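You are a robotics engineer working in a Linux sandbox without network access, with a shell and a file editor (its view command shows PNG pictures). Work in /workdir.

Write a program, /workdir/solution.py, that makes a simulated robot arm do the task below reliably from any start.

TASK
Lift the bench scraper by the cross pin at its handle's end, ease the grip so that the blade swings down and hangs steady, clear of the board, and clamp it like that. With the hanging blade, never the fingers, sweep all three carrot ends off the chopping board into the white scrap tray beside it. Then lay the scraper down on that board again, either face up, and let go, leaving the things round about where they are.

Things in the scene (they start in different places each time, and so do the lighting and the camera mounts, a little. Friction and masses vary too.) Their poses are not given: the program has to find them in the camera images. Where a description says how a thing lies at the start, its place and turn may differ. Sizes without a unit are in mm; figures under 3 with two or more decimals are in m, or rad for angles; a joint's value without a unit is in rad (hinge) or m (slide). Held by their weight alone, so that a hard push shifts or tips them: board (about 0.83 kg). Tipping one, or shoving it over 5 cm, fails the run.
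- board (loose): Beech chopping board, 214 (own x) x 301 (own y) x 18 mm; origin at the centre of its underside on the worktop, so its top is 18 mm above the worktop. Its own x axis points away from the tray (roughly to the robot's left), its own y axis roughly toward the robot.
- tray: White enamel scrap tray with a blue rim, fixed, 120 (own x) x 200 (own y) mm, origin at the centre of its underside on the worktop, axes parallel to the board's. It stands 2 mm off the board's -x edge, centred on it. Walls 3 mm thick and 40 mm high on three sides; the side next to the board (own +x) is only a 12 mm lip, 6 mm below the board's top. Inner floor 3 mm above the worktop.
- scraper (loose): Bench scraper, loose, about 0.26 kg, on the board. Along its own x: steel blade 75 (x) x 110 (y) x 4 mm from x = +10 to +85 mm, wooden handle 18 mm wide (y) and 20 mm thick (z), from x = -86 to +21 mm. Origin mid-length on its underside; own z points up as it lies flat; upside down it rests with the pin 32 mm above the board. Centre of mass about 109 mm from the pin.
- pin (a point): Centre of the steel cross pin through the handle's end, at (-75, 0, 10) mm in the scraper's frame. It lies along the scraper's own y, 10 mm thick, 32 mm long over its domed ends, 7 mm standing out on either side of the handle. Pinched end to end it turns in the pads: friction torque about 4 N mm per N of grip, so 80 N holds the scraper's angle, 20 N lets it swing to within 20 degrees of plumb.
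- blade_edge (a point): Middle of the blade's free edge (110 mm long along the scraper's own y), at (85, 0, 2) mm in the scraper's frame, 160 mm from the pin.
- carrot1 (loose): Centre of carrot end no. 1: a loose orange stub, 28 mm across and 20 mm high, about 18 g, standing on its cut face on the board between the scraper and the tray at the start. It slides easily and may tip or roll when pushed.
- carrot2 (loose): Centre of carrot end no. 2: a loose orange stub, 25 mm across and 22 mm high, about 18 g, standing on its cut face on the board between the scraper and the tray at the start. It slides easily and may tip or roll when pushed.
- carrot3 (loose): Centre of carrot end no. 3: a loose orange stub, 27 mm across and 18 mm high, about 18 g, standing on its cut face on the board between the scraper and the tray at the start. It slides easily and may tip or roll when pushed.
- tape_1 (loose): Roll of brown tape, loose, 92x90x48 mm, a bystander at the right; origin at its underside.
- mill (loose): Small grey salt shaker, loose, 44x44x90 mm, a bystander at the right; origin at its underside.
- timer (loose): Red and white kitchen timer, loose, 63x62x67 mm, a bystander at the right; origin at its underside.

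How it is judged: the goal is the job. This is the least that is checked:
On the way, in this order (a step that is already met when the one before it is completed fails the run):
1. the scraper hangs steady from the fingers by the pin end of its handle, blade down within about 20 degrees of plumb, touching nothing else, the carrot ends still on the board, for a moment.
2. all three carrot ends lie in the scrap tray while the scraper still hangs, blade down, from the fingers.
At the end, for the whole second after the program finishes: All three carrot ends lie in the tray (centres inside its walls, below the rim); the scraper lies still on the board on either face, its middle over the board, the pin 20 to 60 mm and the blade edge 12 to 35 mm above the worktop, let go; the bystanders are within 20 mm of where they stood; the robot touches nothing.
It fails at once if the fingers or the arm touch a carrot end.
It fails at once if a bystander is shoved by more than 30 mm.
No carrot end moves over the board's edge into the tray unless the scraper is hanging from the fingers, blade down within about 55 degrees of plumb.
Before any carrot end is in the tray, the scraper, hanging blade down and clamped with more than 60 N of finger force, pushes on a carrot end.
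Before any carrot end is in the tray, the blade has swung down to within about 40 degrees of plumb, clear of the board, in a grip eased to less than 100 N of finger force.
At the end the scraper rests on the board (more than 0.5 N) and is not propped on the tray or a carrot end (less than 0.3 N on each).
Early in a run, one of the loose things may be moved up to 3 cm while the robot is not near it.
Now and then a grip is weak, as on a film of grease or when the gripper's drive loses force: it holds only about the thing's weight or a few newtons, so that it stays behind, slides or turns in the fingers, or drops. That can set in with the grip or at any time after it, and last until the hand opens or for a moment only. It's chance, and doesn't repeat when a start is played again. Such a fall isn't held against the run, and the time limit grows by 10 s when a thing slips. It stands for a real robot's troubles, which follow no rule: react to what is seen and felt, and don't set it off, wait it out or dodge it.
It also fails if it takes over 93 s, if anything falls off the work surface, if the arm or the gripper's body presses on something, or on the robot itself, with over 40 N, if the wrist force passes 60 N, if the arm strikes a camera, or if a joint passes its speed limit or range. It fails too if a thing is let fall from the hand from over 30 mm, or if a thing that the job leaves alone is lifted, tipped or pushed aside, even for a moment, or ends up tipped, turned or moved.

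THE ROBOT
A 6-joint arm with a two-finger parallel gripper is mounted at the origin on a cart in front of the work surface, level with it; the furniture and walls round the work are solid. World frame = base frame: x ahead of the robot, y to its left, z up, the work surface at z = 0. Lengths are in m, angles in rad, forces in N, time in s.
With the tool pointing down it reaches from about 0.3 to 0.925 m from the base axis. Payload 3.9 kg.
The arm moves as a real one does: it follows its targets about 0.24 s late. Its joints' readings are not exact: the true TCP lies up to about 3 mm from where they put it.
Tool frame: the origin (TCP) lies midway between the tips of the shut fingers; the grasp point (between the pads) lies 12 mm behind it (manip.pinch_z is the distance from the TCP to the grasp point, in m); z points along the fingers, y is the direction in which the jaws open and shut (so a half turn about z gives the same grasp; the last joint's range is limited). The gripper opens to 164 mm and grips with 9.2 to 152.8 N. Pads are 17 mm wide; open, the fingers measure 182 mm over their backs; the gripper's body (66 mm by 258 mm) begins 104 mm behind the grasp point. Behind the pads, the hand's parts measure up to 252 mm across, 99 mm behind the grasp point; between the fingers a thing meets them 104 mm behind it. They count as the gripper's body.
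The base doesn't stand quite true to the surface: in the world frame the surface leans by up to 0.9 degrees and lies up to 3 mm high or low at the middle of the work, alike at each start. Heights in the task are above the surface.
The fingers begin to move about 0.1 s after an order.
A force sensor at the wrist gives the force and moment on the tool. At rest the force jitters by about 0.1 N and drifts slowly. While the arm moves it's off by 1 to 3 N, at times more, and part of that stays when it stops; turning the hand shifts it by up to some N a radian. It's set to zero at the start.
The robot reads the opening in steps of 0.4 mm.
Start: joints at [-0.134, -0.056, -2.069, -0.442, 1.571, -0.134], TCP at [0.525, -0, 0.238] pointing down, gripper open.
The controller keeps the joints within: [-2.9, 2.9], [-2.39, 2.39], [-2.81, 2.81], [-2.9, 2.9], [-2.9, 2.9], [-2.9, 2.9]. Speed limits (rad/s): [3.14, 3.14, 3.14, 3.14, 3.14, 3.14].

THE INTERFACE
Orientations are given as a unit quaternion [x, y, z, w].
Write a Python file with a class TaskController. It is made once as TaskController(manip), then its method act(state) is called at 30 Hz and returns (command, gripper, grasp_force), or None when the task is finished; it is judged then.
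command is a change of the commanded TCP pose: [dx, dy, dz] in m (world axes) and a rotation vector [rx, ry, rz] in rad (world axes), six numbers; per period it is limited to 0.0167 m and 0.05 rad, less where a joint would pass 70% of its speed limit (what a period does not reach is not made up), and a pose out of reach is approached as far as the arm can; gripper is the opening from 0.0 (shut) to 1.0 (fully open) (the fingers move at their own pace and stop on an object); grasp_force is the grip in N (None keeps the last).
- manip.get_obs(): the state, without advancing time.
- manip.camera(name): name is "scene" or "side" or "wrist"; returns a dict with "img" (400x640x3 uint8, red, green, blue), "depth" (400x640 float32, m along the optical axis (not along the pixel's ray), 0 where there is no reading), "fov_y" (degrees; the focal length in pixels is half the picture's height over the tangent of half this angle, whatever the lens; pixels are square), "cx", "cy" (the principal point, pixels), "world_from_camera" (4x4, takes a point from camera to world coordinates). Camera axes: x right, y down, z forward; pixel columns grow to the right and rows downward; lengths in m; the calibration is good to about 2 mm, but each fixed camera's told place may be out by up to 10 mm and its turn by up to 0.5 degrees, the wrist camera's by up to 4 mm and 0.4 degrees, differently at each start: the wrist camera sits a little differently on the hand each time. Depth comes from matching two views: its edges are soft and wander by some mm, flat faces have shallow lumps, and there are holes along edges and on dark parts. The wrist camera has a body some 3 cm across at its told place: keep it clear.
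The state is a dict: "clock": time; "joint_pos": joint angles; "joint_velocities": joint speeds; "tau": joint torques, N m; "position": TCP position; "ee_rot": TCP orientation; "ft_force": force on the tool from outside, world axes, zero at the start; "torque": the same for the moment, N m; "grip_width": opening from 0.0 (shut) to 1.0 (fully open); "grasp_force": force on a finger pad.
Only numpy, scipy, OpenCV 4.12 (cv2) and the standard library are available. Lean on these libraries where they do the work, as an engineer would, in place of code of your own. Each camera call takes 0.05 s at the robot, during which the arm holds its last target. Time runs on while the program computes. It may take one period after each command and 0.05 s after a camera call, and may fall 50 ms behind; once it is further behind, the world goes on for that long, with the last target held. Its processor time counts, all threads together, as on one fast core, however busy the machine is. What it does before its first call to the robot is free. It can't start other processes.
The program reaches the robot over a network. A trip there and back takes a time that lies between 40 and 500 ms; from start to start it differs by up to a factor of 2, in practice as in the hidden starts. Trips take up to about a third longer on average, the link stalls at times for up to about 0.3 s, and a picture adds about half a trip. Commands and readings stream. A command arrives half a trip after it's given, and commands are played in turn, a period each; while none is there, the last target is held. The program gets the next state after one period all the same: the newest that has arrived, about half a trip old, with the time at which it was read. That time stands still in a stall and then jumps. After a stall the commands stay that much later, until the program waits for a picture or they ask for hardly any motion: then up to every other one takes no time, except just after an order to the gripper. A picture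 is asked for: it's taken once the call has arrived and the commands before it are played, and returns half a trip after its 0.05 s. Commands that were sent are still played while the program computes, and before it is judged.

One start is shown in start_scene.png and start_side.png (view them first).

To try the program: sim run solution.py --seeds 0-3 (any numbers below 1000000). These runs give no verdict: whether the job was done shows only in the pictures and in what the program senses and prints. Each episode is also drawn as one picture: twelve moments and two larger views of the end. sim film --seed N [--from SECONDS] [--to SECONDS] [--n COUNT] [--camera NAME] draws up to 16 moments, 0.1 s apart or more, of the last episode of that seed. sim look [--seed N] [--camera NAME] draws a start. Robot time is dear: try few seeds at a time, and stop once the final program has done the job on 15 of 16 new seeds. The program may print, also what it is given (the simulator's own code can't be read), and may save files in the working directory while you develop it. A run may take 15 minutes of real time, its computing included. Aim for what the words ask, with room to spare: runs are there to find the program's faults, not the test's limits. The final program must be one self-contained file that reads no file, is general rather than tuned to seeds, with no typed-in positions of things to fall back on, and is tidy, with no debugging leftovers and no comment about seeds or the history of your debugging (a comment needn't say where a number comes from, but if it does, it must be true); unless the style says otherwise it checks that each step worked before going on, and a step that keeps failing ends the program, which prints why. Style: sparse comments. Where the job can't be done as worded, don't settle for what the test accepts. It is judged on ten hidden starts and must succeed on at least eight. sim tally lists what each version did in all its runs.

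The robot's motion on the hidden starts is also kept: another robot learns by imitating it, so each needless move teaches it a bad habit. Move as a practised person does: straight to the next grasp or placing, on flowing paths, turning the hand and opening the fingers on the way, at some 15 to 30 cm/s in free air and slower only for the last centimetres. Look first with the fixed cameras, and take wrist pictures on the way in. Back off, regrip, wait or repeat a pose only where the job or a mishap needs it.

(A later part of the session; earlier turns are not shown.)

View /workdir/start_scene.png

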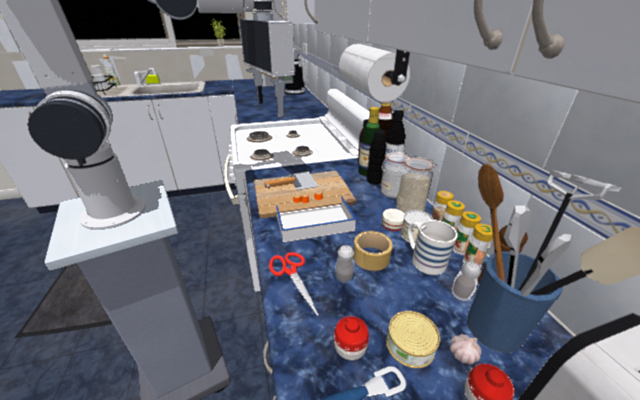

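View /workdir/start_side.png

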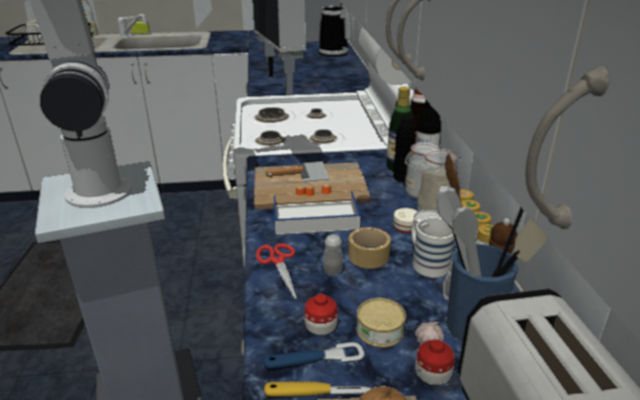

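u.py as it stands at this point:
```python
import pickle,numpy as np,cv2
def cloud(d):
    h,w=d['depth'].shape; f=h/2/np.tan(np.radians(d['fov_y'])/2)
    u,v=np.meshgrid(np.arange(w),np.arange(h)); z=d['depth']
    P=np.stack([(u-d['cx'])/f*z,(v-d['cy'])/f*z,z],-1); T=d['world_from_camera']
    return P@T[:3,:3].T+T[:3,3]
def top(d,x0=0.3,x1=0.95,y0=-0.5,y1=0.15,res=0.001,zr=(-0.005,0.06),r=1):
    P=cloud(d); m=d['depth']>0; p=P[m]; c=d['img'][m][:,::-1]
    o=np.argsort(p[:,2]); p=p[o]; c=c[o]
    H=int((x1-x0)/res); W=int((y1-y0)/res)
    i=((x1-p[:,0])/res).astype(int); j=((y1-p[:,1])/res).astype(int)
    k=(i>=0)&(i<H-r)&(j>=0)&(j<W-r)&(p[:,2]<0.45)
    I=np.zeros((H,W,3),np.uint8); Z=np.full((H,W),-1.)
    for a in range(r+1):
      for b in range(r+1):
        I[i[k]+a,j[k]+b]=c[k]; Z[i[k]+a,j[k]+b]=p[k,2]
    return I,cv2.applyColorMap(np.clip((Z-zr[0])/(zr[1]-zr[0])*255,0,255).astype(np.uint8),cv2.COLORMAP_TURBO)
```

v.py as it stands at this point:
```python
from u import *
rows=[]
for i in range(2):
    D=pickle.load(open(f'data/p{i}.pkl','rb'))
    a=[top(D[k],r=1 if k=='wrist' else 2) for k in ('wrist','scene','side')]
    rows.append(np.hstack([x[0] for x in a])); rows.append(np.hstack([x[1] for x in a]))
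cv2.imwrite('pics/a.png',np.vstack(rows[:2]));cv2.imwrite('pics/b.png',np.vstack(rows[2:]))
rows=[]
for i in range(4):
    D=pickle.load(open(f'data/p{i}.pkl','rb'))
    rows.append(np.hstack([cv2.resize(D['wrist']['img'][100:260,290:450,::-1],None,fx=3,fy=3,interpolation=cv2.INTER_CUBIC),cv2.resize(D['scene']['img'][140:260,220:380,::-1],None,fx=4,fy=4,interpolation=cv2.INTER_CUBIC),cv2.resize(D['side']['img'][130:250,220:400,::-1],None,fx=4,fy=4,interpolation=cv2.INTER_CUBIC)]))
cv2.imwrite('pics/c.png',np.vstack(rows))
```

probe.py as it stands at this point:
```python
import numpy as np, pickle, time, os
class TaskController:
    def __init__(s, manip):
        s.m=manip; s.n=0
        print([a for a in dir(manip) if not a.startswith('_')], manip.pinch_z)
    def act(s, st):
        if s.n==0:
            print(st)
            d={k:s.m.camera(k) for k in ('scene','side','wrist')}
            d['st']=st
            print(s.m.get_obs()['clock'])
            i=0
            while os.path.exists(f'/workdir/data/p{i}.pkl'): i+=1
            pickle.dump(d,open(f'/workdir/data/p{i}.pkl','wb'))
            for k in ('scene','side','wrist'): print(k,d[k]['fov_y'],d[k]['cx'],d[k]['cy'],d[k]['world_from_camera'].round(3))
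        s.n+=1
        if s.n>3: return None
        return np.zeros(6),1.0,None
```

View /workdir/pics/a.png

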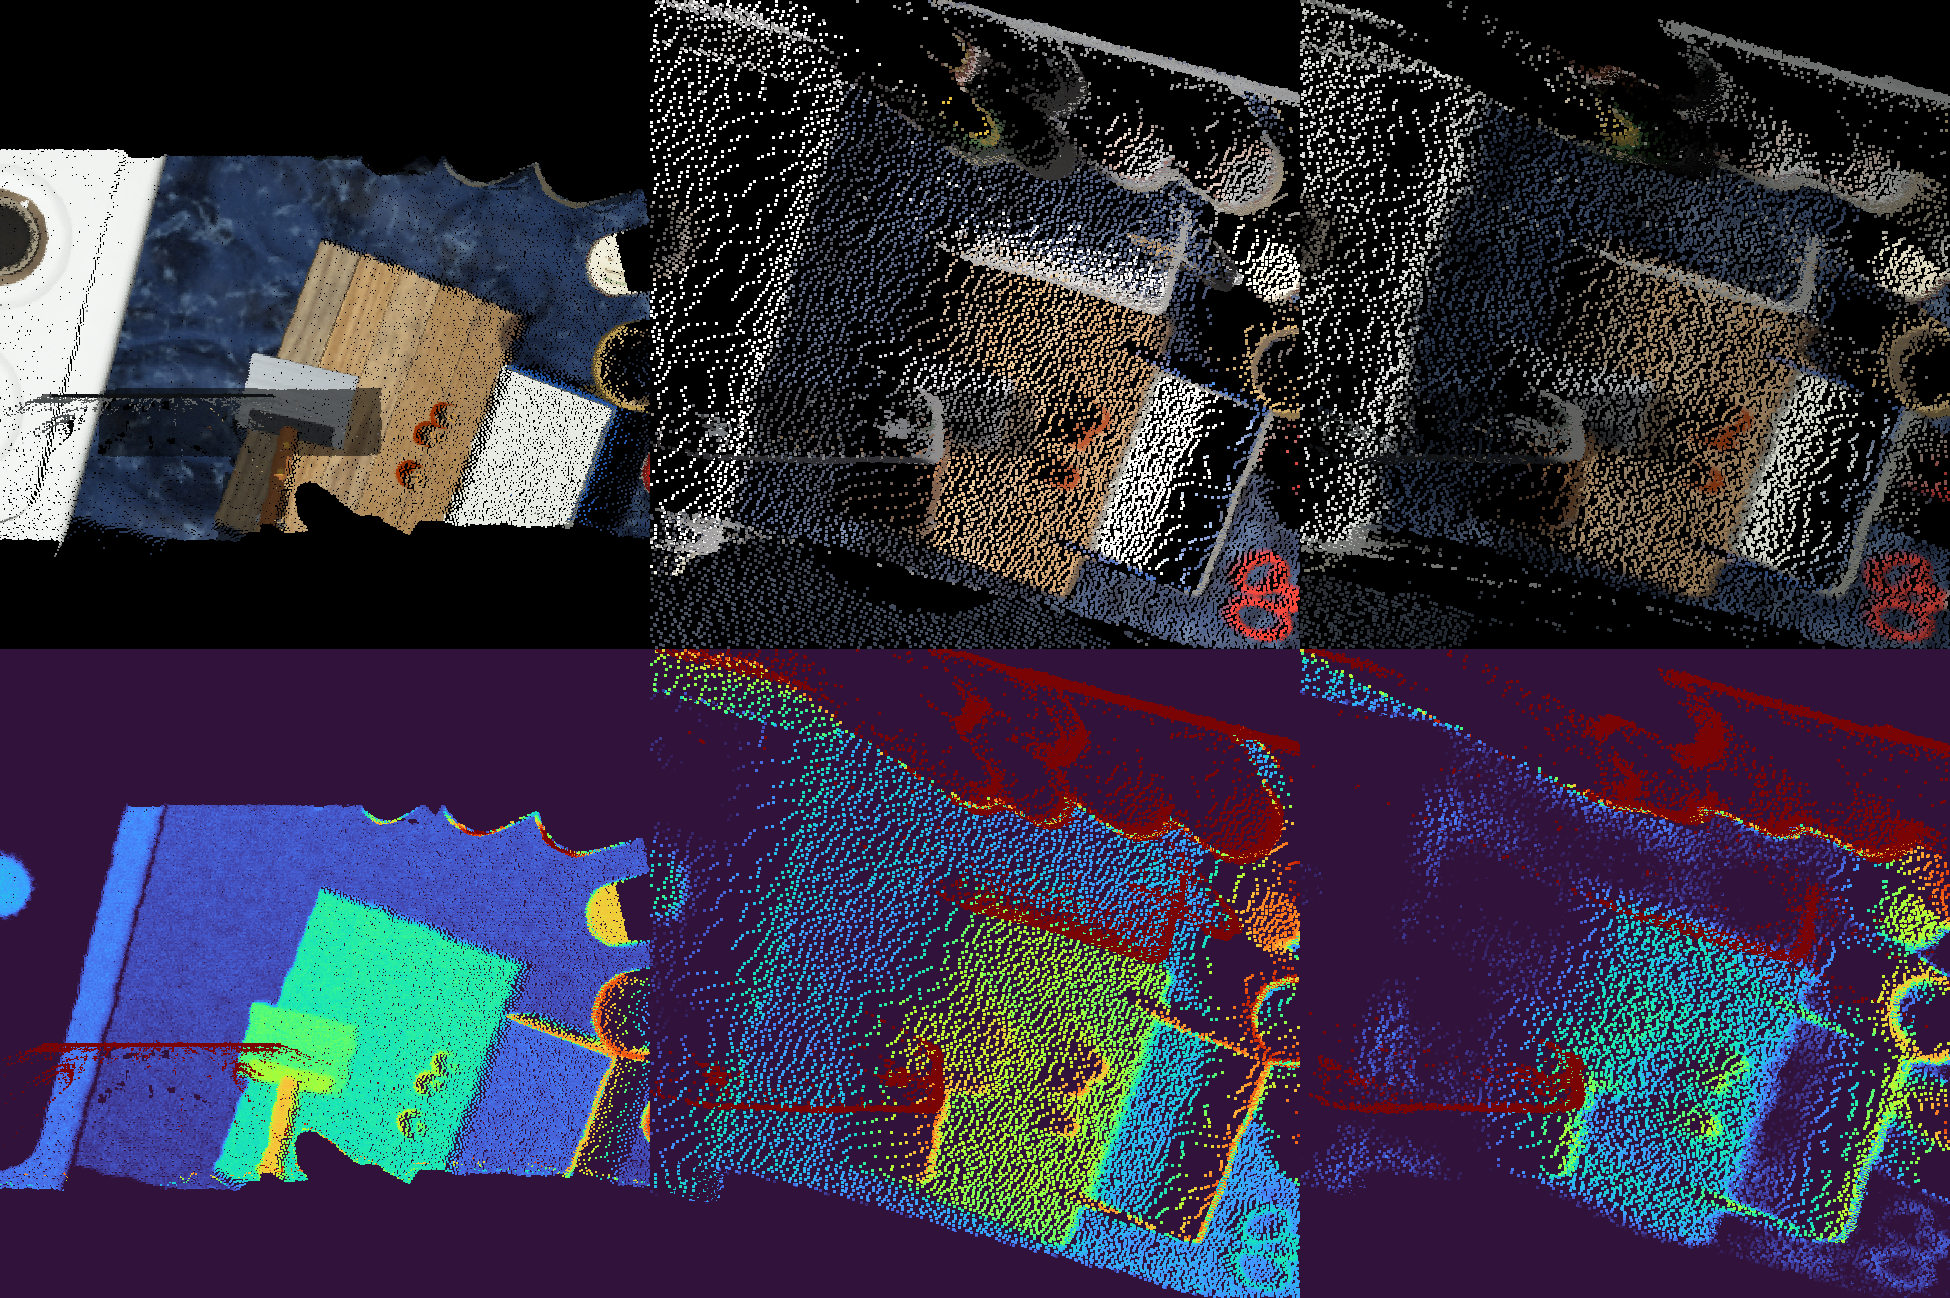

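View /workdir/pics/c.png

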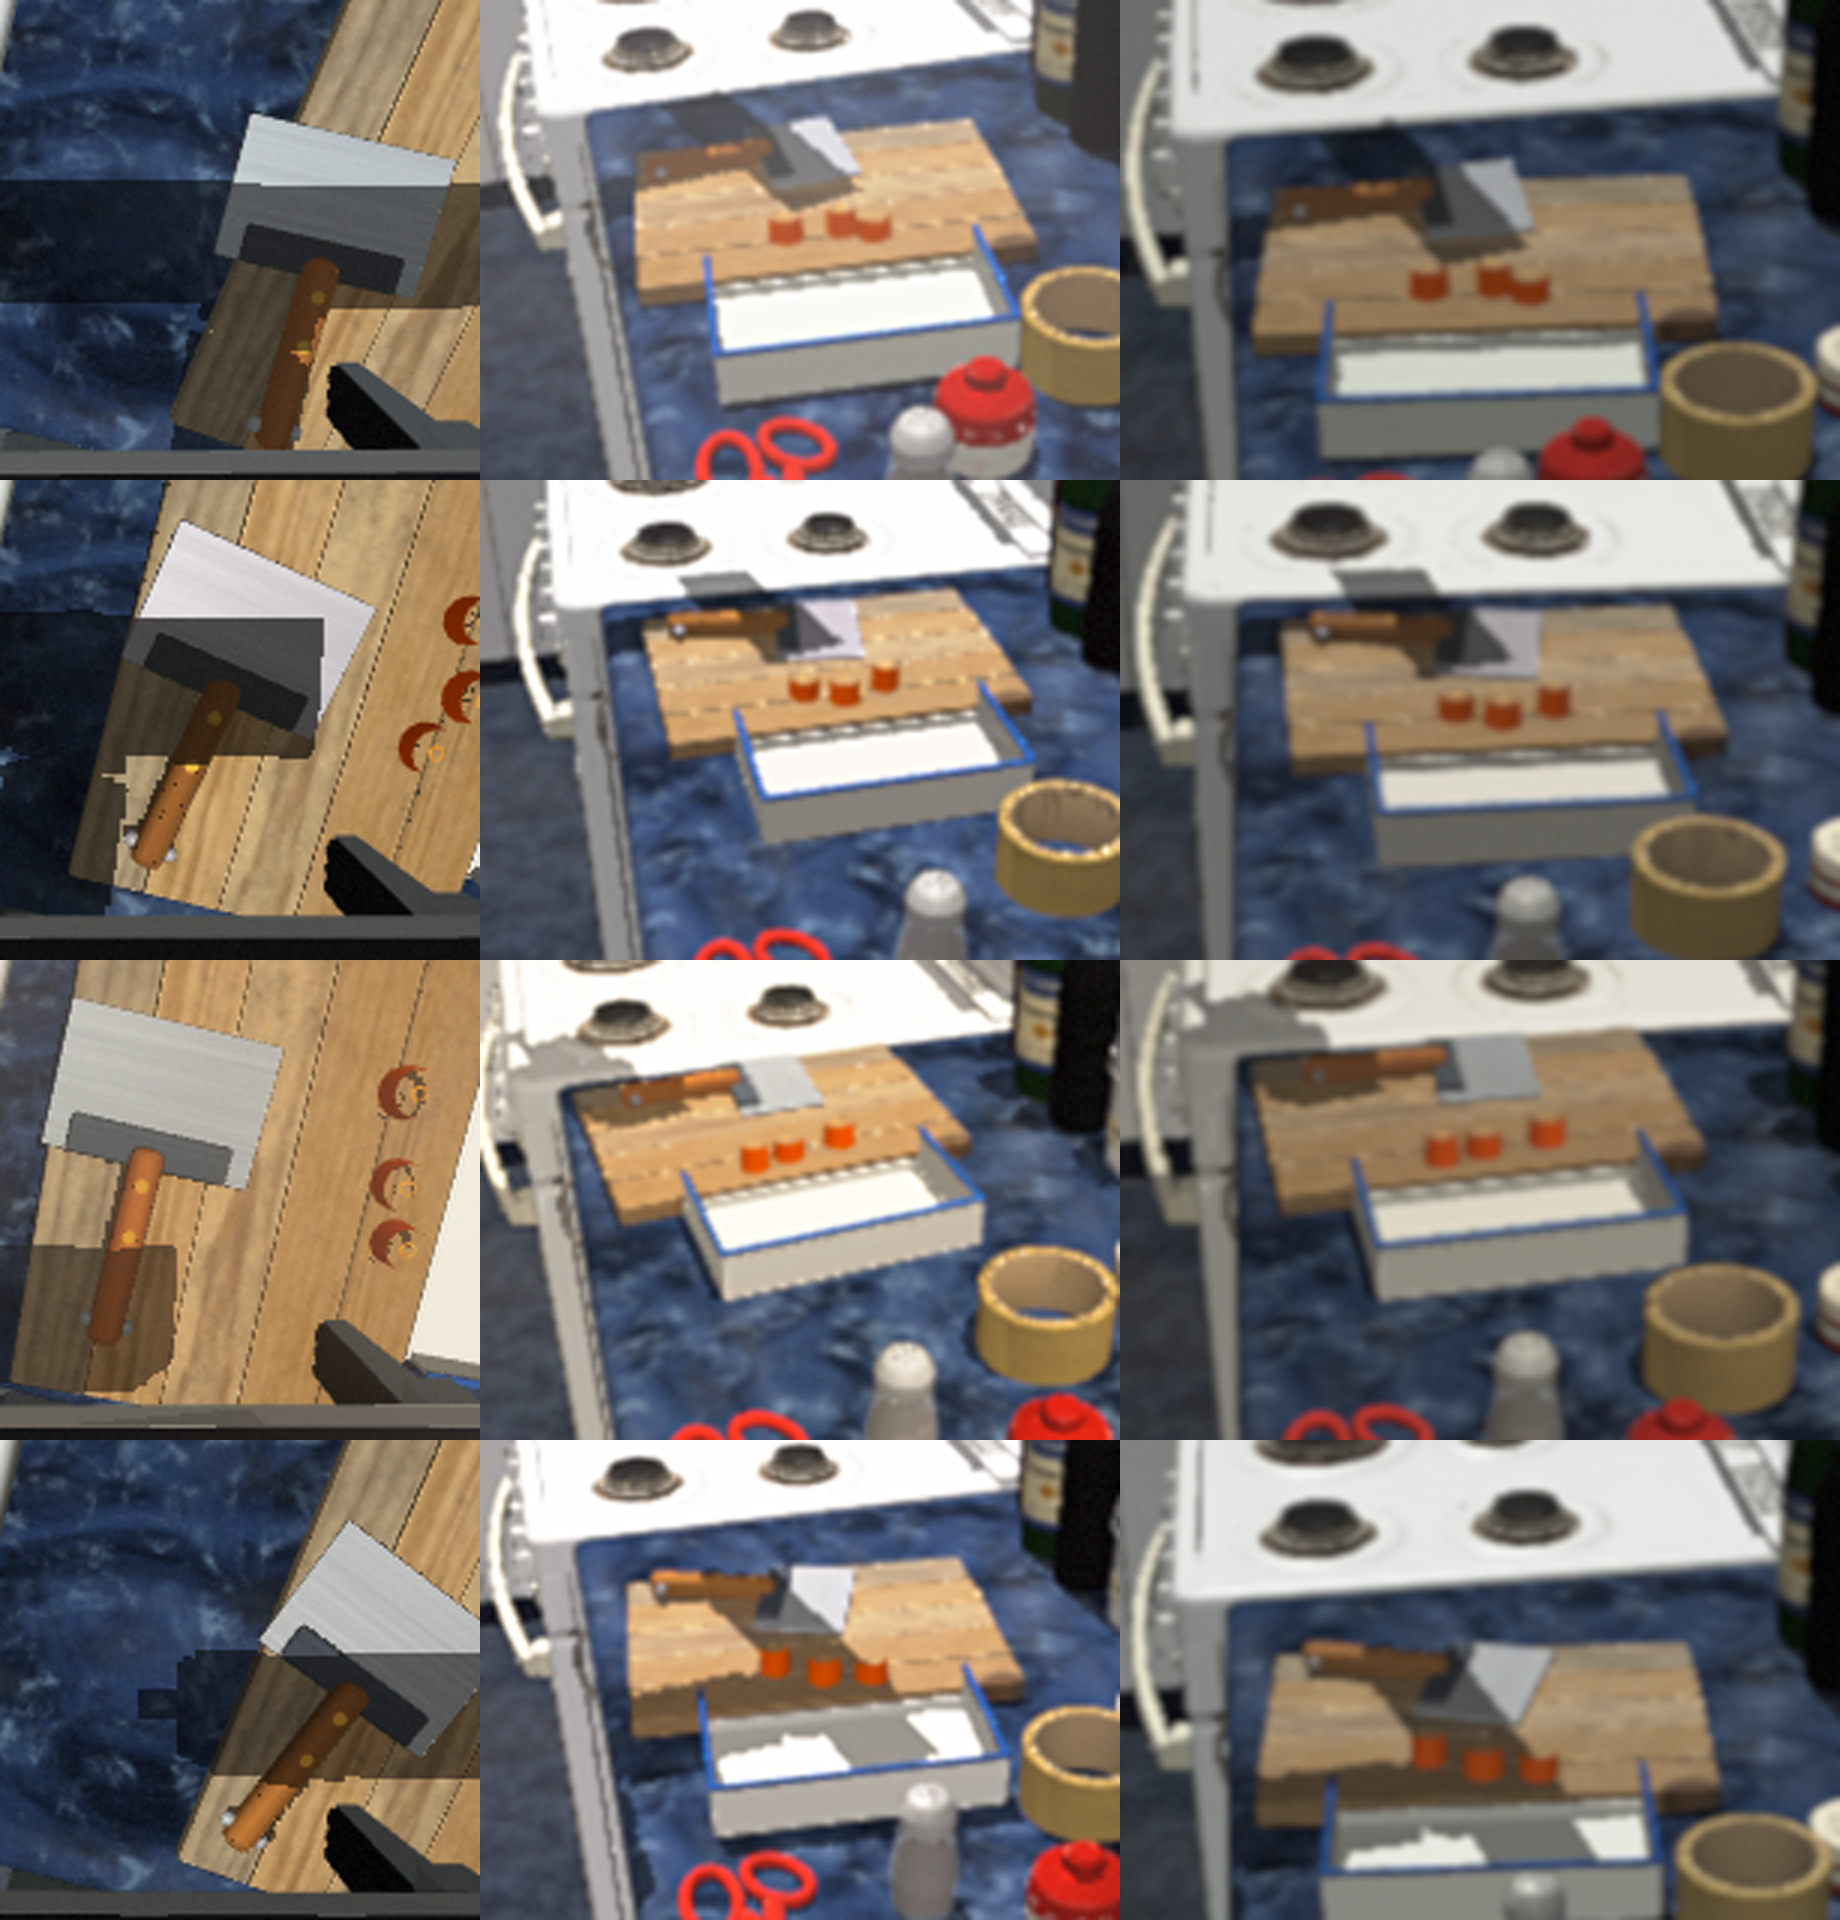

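```bash
cd /workdir; cat > v.py <<'E'
from u import *
D=pickle.load(open('data/p0.pkl','rb'))
a=np.radians(-14); 
out=[]
for i in (0,2):
  D=pickle.load(open(f'data/p{i}.pkl','rb'))
  I=np.zeros((900,900,3),np.uint8)
  for k in('scene','side'):
    P=cloud(D[k]); m=D[k]['depth']>0; p=P[m]; c=D[k]['img'][m][:,::-1]
    s=p[:,0]*np.cos(a)+p[:,1]*np.sin(a); t=-p[:,0]*np.sin(a)+p[:,1]*np.cos(a)
    q=(t>-0.35)&(t<0.15)&(s>0.1)&(s<1.0)&(p[:,2]>-0.05)&(p[:,2]<0.85)
    for ss,zz,cc in zip(s[q],p[q,2],c[q]): cv2.circle(I,(int((ss-0.1)*1000),int((0.85-zz)*1000)),1,tuple(int(x) for x in cc),-1)
  for g in range(0,900,100): I[g+50,:]=(0,90,0); I[:,g]=(0,90,0)
  out.append(I)
cv2.imwrite('pics/a.png',np.hstack(out))
rows=[]
for i in range(4):
    D=pickle.load(open(f'data/p{i}.pkl','rb'))['wrist']
    print(D['world_from_camera'].round(4))
    im=(255*(D['img']/255.)**0.6).astype(np.uint8)
    rows.append(np.hstack([cv2.resize(im[210:265,150:220,::-1],None,fx=7,fy=7,interpolation=cv2.INTER_NEAREST),cv2.resize(im[210:265,385:455,::-1],None,fx=7,fy=7,interpolation=cv2.INTER_NEAREST)]))
cv2.imwrite('pics/b.png',np.vstack([np.hstack(rows[:2]),np.hstack(rows[2:])]))
rows=[]
for i in range(4):
    D=pickle.load(open(f'data/p{i}.pkl','rb'))['wrist']
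    im=D['img'][30:260,290:640].astype(float)+2
    ch=(im[...,0]-im[...,2])/im.sum(-1); c2=(im[...,0]-im[...,1])/im.sum(-1)
    f=lambda x,a,b: cv2.applyColorMap(np.clip((x-a)/(b-a)*255,0,255).astype(np.uint8),cv2.COLORMAP_TURBO)
    rows.append(cv2.resize(np.hstack([f(ch,-0.4,0.6),f(c2,-0.1,0.5)]),None,fx=1.4,fy=1.4,interpolation=cv2.INTER_NEAREST))
cv2.imwrite('pics/c.png',np.vstack([np.hstack(rows[:2]),np.hstack(rows[2:])]))
E
python3 v.py
```

View /workdir/pics/a.png

View /workdir/pics/b.png

View /workdir/pics/c.png

```text
[[-6.000e-04 -9.769e-01 -2.139e-01  5.995e-01]
 [-1.000e+00  6.000e-04  1.000e-04 -1.650e-02]
 [ 1.000e-04  2.139e-01 -9.769e-01  4.727e-01]
 [ 0.000e+00  0.000e+00  0.000e+00  1.000e+00]]
[[-6.000e-04 -9.769e-01 -2.139e-01  5.995e-01]
 [-1.000e+00  6.000e-04  1.000e-04 -1.650e-02]
 [ 1.000e-04  2.139e-01 -9.769e-01  4.727e-01]
 [ 0.000e+00  0.000e+00  0.000e+00  1.000e+00]]
[[-6.000e-04 -9.769e-01 -2.139e-01  5.995e-01]
 [-1.000e+00  6.000e-04  1.000e-04 -1.650e-02]
 [ 1.000e-04  2.139e-01 -9.769e-01  4.727e-01]
 [ 0.000e+00  0.000e+00  0.000e+00  1.000e+00]]
[[-6.000e-04 -9.769e-01 -2.139e-01  5.995e-01]
 [-1.000e+00  6.000e-04  1.000e-04 -1.650e-02]
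 [ 1.000e-04  2.139e-01 -9.769e-01  4.727e-01]
 [ 0.000e+00  0.000e+00  0.000e+00  1.000e+00]]
```

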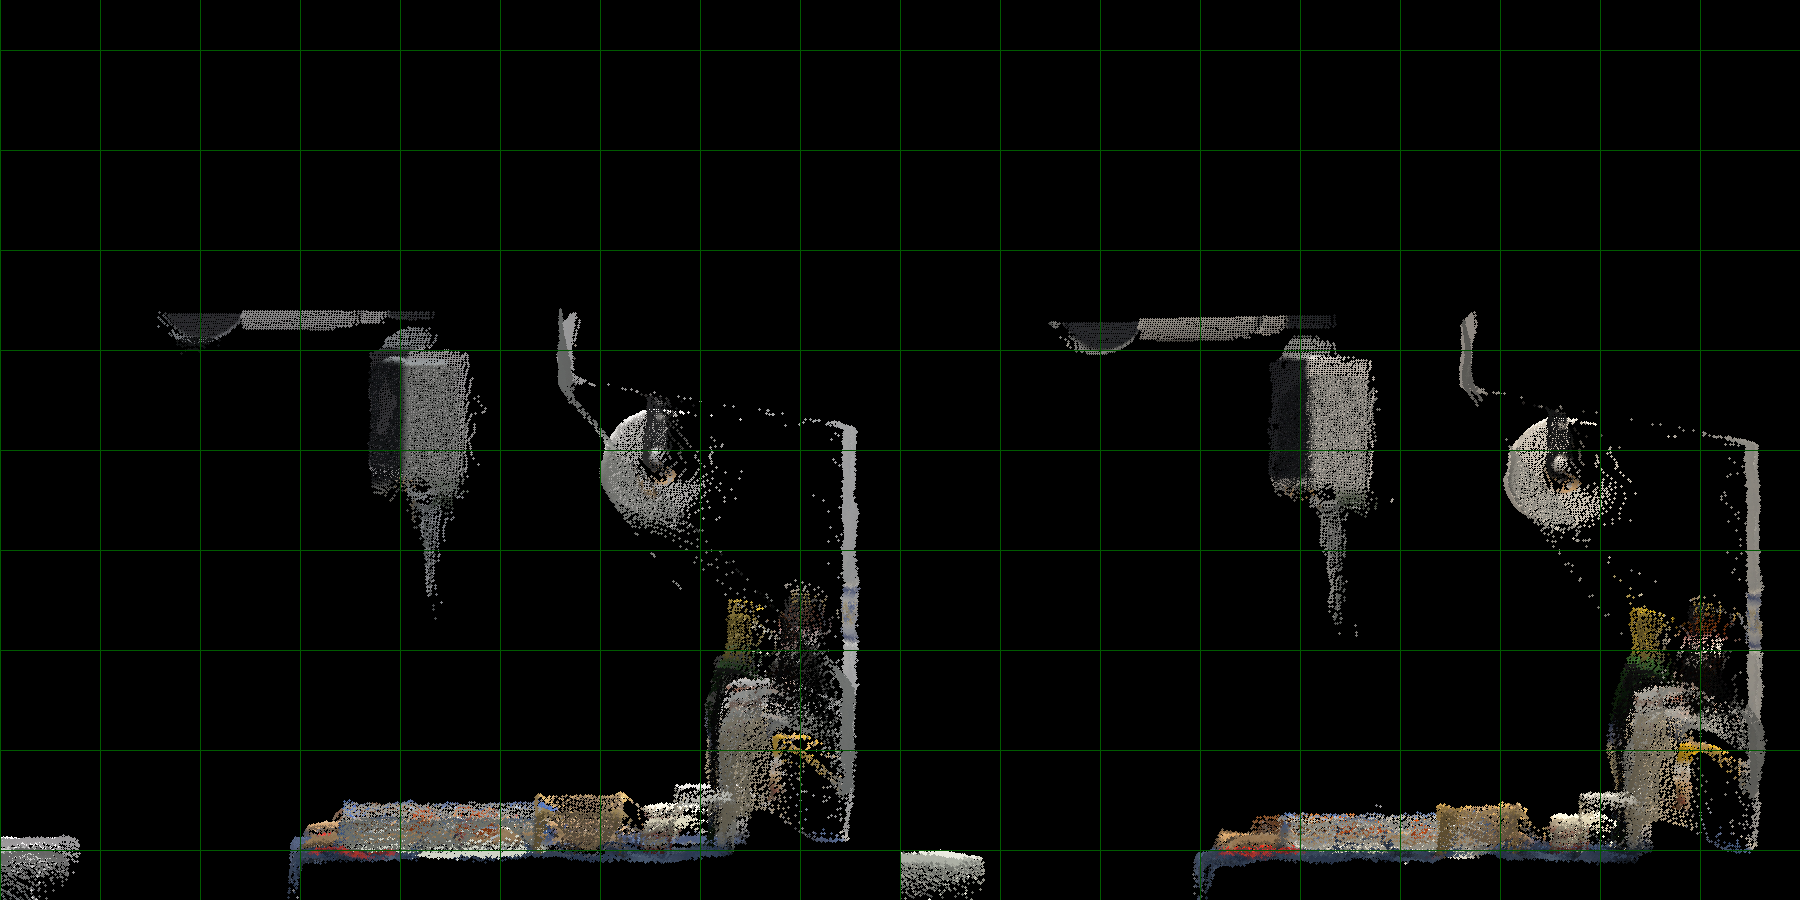

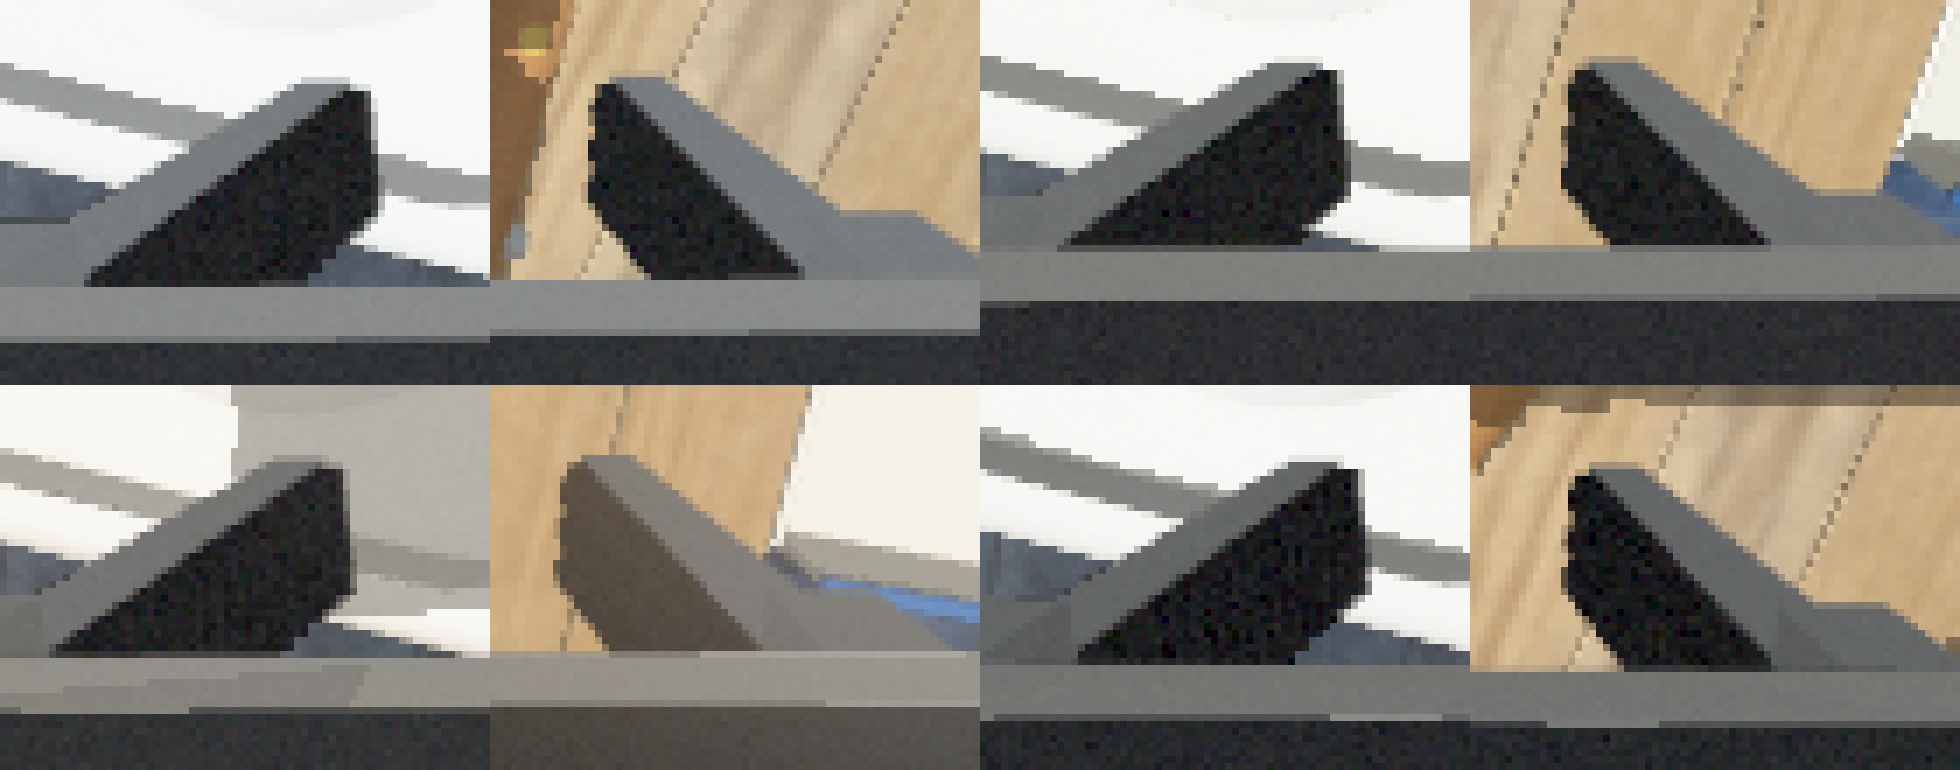

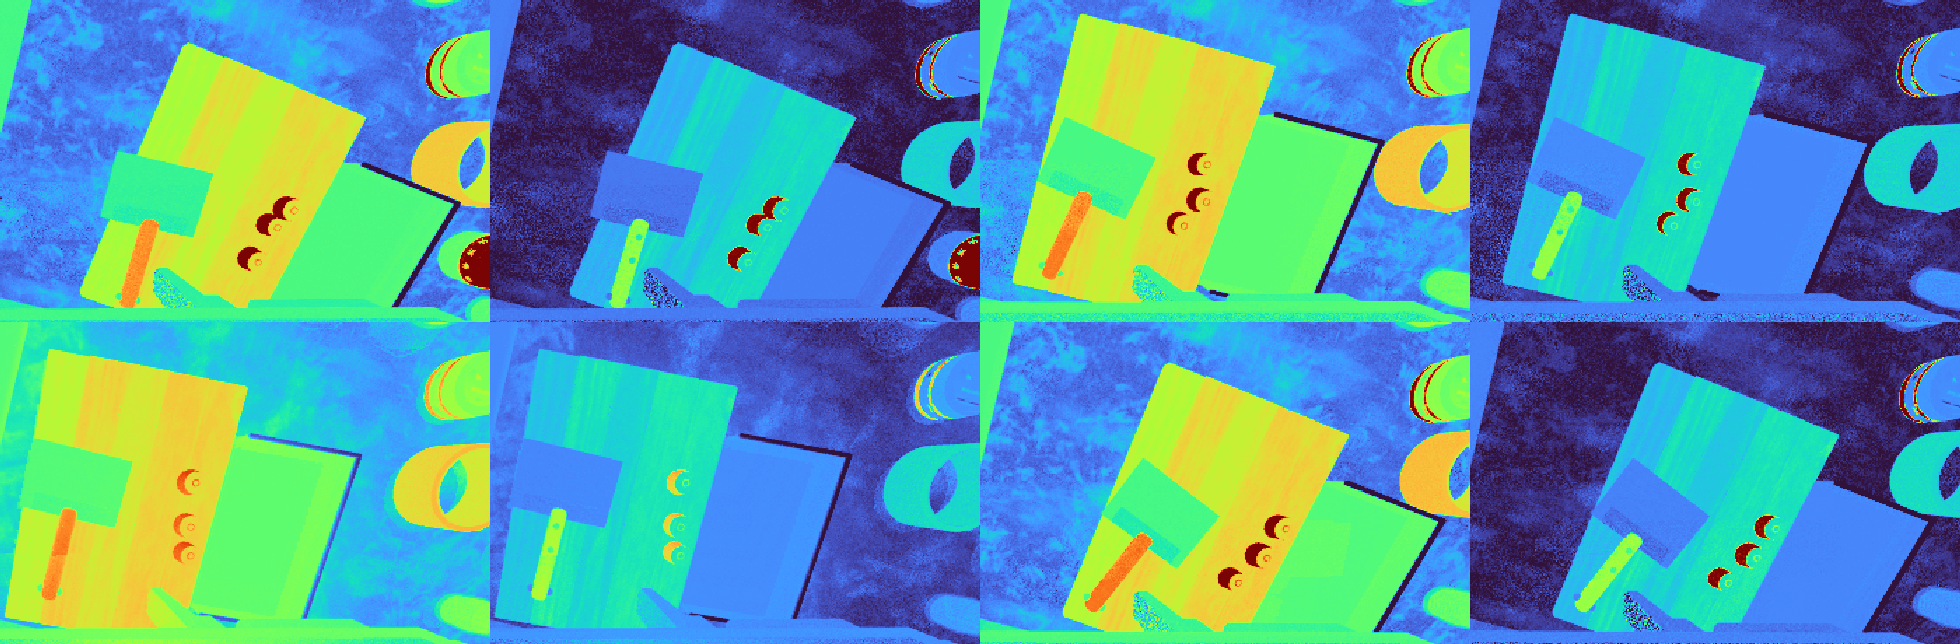

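```bash
cd /workdir; sed -i '/print(/d' probe.py; sed -i 's/            for k in (.scene.,.side.,.wrist.): *$//' probe.py; sed -i 's/if s.n>3/if s.n>0/' probe.py; sim run probe.py --seeds 4-11 | grep -v drawn | grep seed; cat > v.py <<'E'
from u import *
a=np.radians(-14); 
I=np.zeros((600,1400,3),np.uint8)
for i in range(12):
  D=pickle.load(open(f'data/p{i}.pkl','rb'))
  for k in('scene','side'):
    P=cloud(D[k]); m=D[k]['depth']>0; p=P[m]; c=D[k]['img'][m][:,::-1]
    s=p[:,0]*np.cos(a)+p[:,1]*np.sin(a); t=-p[:,0]*np.sin(a)+p[:,1]*np.cos(a)
    q=(t>-0.7)&(t<0.69)&(s>0.35)&(s<0.94)&(p[:,2]>0.28)&(p[:,2]<0.7)
    if k=='scene' or 1:
      I[((0.95-s[q])*1000).astype(int),((0.7-t[q])*1000).astype(int)]=cv2.applyColorMap(np.clip((p[q,2]-0.28)/0.3*255,0,255).astype(np.uint8)[:,None],cv2.COLORMAP_TURBO)[:,0]
    if k=='scene':
      r=(t>-0.2)&(t<0)&(s>0.62)&(p[:,2]>0.36)&(p[:,2]<0.41); r2=(t>-0.3)&(t<0)&(s>0.6)&(p[:,2]>0.48)
      cc=c.astype(float); car=((cc[:,2]-cc[:,1])/(cc.sum(1)+5)>0.25)&(p[:,2]<0.06)&(t>-0.22)&(t<0)&(s>0.4)&(s<0.7)
      print(i,'roll',np.percentile(s[r],10).round(3),'cab',np.percentile(s[r2],[2,50]).round(3),'carrot s',np.percentile(s[car],[2,98]).round(3),'t',np.percentile(t[car],[2,98]).round(3))
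for g in range(0,1400,100): I[:,g]=(0,90,0)
for g in range(50,600,100): I[g]=(0,90,0)
cv2.imwrite('pics/a.png',I)
ims=[pickle.load(open(f'data/p{i}.pkl','rb'))['wrist']['img'][:280,:,::-1] for i in range(12)]
cv2.imwrite('pics/b.png',np.vstack([np.hstack(ims[i:i+3]) for i in range(0,12,3)]))
E
python3 v.py
```

View /workdir/pics/a.png

View /workdir/pics/b.png

```text
seed 4: ran (2.6 s)
seed 5: ran (2.66 s)
seed 6: ran (2.75 s)
seed 7: ran (2.56 s)
seed 8: ran (2.72 s)
seed 9: ran (2.63 s)
seed 10: ran (2.18 s)
seed 11: ran (2.5 s)
0 roll 0.709 cab [0.661 0.665] carrot s [0.515 0.595] t [-0.169 -0.142]
1 roll 0.706 cab [0.656 0.659] carrot s [0.536 0.621] t [-0.086 -0.051]
2 roll 0.71 cab [0.662 0.665] carrot s [0.533 0.628] t [-0.063 -0.025]
3 roll 0.699 cab [0.651 0.656] carrot s [0.511 0.6  ] t [-0.169 -0.123]
4 roll 0.698 cab [0.653 0.656] carrot s [0.509 0.601] t [-0.151 -0.118]
5 roll 0.708 cab [0.66  0.663] carrot s [0.517 0.6  ] t [-0.176 -0.146]
6 roll 0.706 cab [0.657 0.66 ] carrot s [0.538 0.619] t [-0.143 -0.112]
7 roll 0.703 cab [0.656 0.66 ] carrot s [0.561 0.65 ] t [-0.122 -0.08 ]
8 roll 0.707 cab [0.659 0.663] carrot s [0.54  0.618] t [-0.073 -0.05 ]
9 roll 0.711 cab [0.662 0.665] carrot s [0.539 0.629] t [-0.064 -0.041]
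10 roll 0.699 cab [0.652 0.655] carrot s [0.51  0.601] t [-0.086 -0.049]
11 roll 0.699 cab [0.653 0.655] carrot s [0.516 0.609] t [-0.121 -0.096]
```

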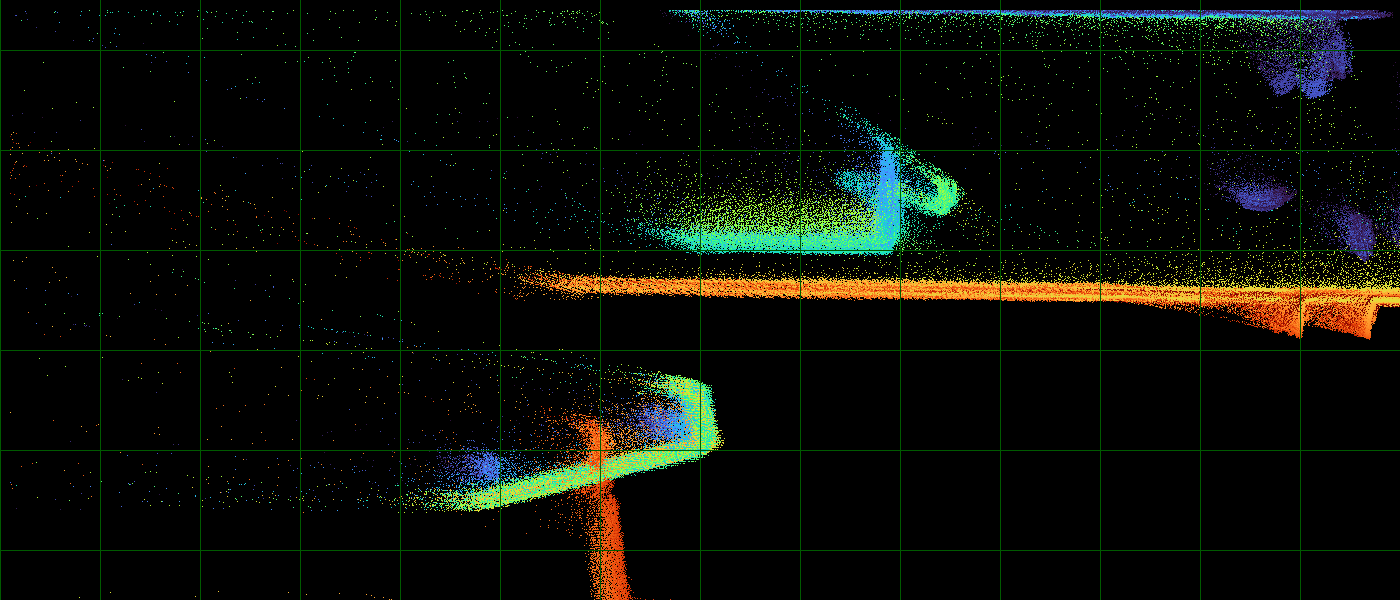

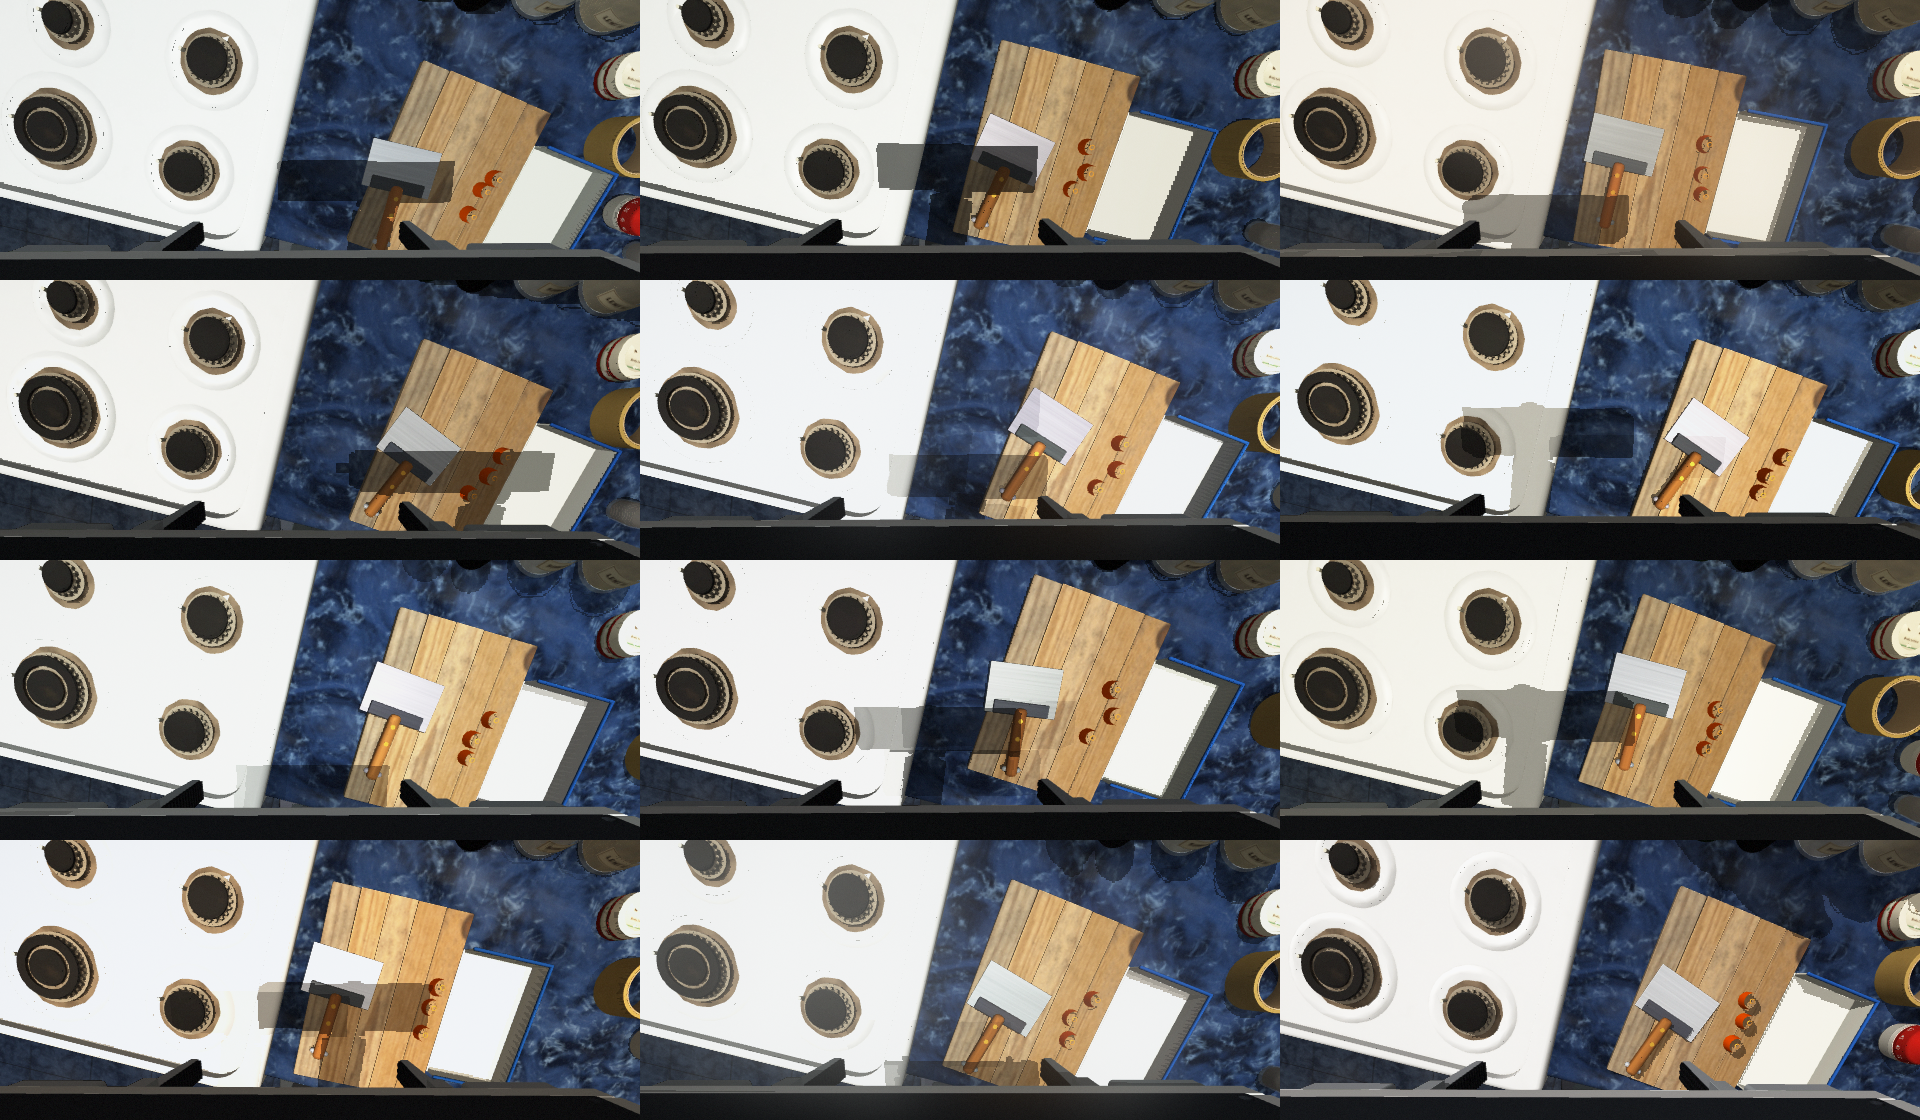

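```bash
cd /workdir; cat > v.py <<'E'
from u import *
from scipy.ndimage import map_coordinates as mc
R=[]
for i in range(12):
    D=pickle.load(open(f'data/p{i}.pkl','rb')); d=D['wrist']; im=d['img'].astype(float)
    g=im.mean(-1)
    out=[]
    for u0,s in((202.5,1),(396.5,-1)):
        # inner edge
        us=np.arange(u0-9,u0+9,0.1); rows=np.arange(226,235)
        pr=np.mean([mc(g,[np.full_like(us,r),us],order=1) for r in rows],0)
        gr=s*(pr[10:]-pr[:-10]); gr=np.convolve(gr,np.ones(10)/10,'same'); u=us[5:-5][gr.argmax()]
        vs=np.arange(212,229,0.1)
        pr=np.mean([mc(g,[vs,np.full_like(vs,u-s*k)],order=1) for k in (3,4,5,6,7)],0)
        gr=-(pr[10:]-pr[:-10]); gr=np.convolve(gr,np.ones(10)/10,'same'); v=vs[5:-5][gr.argmax()]
        out+=[u,v]
    P=cloud(d); w=(im[...,0]-im[...,2])/(im.sum(-1)+6)
    m=(d['depth']>0)&(w<-0.03)&(np.abs(P[...,2])<0.008); m=cv2.erode(cv2.morphologyEx(m.astype(np.uint8),cv2.MORPH_CLOSE,np.ones((3,3))),np.ones((9,9)))>0; m&=d['depth']>0
    p=P[m]; A=np.c_[p[:,0]-0.6,p[:,1],np.ones(len(p))]; c=np.linalg.lstsq(A,p[:,2],rcond=None)[0]
    be=[np.argmax(-np.diff(g[250:270,a-20:a+20].mean(1)))+250.5 for a in(30,300,570)]
    print(i,np.round(out,1),'sep',round(out[2]-out[0],1),'plane',np.degrees(c[:2]).round(2),(c[2]*1000).round(1),'rms',(np.std(A@c-p[:,2])*1000).round(2),be)
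    R.append(out+[out[2]-out[0],c[2]*1000])
R=np.array(R); print(R.mean(0),R.std(0)); k=np.polyfit(R[:,4],R[:,5],1); print(k,np.std(R[:,5]-np.polyval(k,R[:,4])))
f=200/np.tan(np.radians(d['fov_y'])/2); T=np.linalg.inv(d['world_from_camera']); tcp=D['st']['position']
for y in(.082,-.082):
  for x in(.0085,0,-.0085):
    q=T[:3,:3]@(tcp+[x,y,0])+T[:3,3]; print(x,y,q[:2]/q[2]*f+[d['cx'],d['cy']])
E
python3 v.py
```

```text
0 [203.3 221.6 398.7 220.8] sep 195.4 plane [ 0.3  -0.08] 0.1 rms 0.93 [np.float64(258.5), np.float64(257.5), np.float64(256.5)]
1 [201.6 218.7 398.1 218.3] sep 196.5 plane [ 0.27 -0.21] 1.9 rms 0.94 [np.float64(252.5), np.float64(252.5), np.float64(251.5)]
2 [199.5 221.1 394.5 219.6] sep 195.0 plane [ 0.29 -0.32] -0.7 rms 0.93 [np.float64(256.5), np.float64(255.5), np.float64(254.5)]
3 [204.5 220.7 398.5 221.3] sep 194.0 plane [ 0.38 -0.57] 0.1 rms 0.93 [np.float64(256.5), np.float64(257.5), np.float64(258.5)]
4 [204.5 216.8 396.6 215.7] sep 192.1 plane [ 0.26 -0.32] -3.4 rms 0.93 [np.float64(263.5), np.float64(267.5), np.float64(250.5)]
5 [204.5 213.7 398.5 214.2] sep 194.0 plane [ 0.4  -0.41] -3.0 rms 0.93 [np.float64(252.5), np.float64(255.5), np.float64(260.5)]
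6 [202.6 219.7 399.8 218.7] sep 197.2 plane [ 0.29 -0.27] 2.1 rms 0.93 [np.float64(255.5), np.float64(254.5), np.float64(253.5)]
7 [201.5 219.6 396.9 218.6] sep 195.4 plane [ 0.15 -0.47] 2.0 rms 0.92 [np.float64(253.5), np.float64(252.5), np.float64(251.5)]
8 [200.6 219.9 393.6 219.8] sep 193.0 plane [ 0.39 -0.21] -2.0 rms 0.93 [np.float64(255.5), np.float64(254.5), np.float64(253.5)]
9 [201.5 218.7 396.7 219.6] sep 195.2 plane [ 0.34 -0.59] -1.8 rms 0.94 [np.float64(253.5), np.float64(254.5), np.float64(255.5)]
10 [204.6 217.7 400.  217.7] sep 195.4 plane [ 0.62 -0.46] 0.0 rms 0.93 [np.float64(252.5), np.float64(252.5), np.float64(252.5)]
11 [206.  220.8 399.4 222.7] sep 193.4 plane [ 0.32 -0.71] -3.8 rms 0.95 [np.float64(256.5), np.float64(257.5), np.float64(257.5)]
[202.89166667 219.08333333 397.60833333 218.91666667 194.71666667
  -0.69894929] [1.89052829 2.11495994 1.93281243 2.23339552 1.40287403 2.01905807]
[   1.19768383 -233.90795276] 1.1196092907290147
0.0085 0.082 [201.70246916 216.77499664]
0 0.082 [202.57520382 226.4146234 ]
-0.0085 0.082 [203.43507611 235.91218114]
0.0085 -0.082 [396.07759817 216.66062118]
0 -0.082 [395.50732035 226.30154924]
-0.0085 -0.082 [394.9454477  235.80038248]
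```

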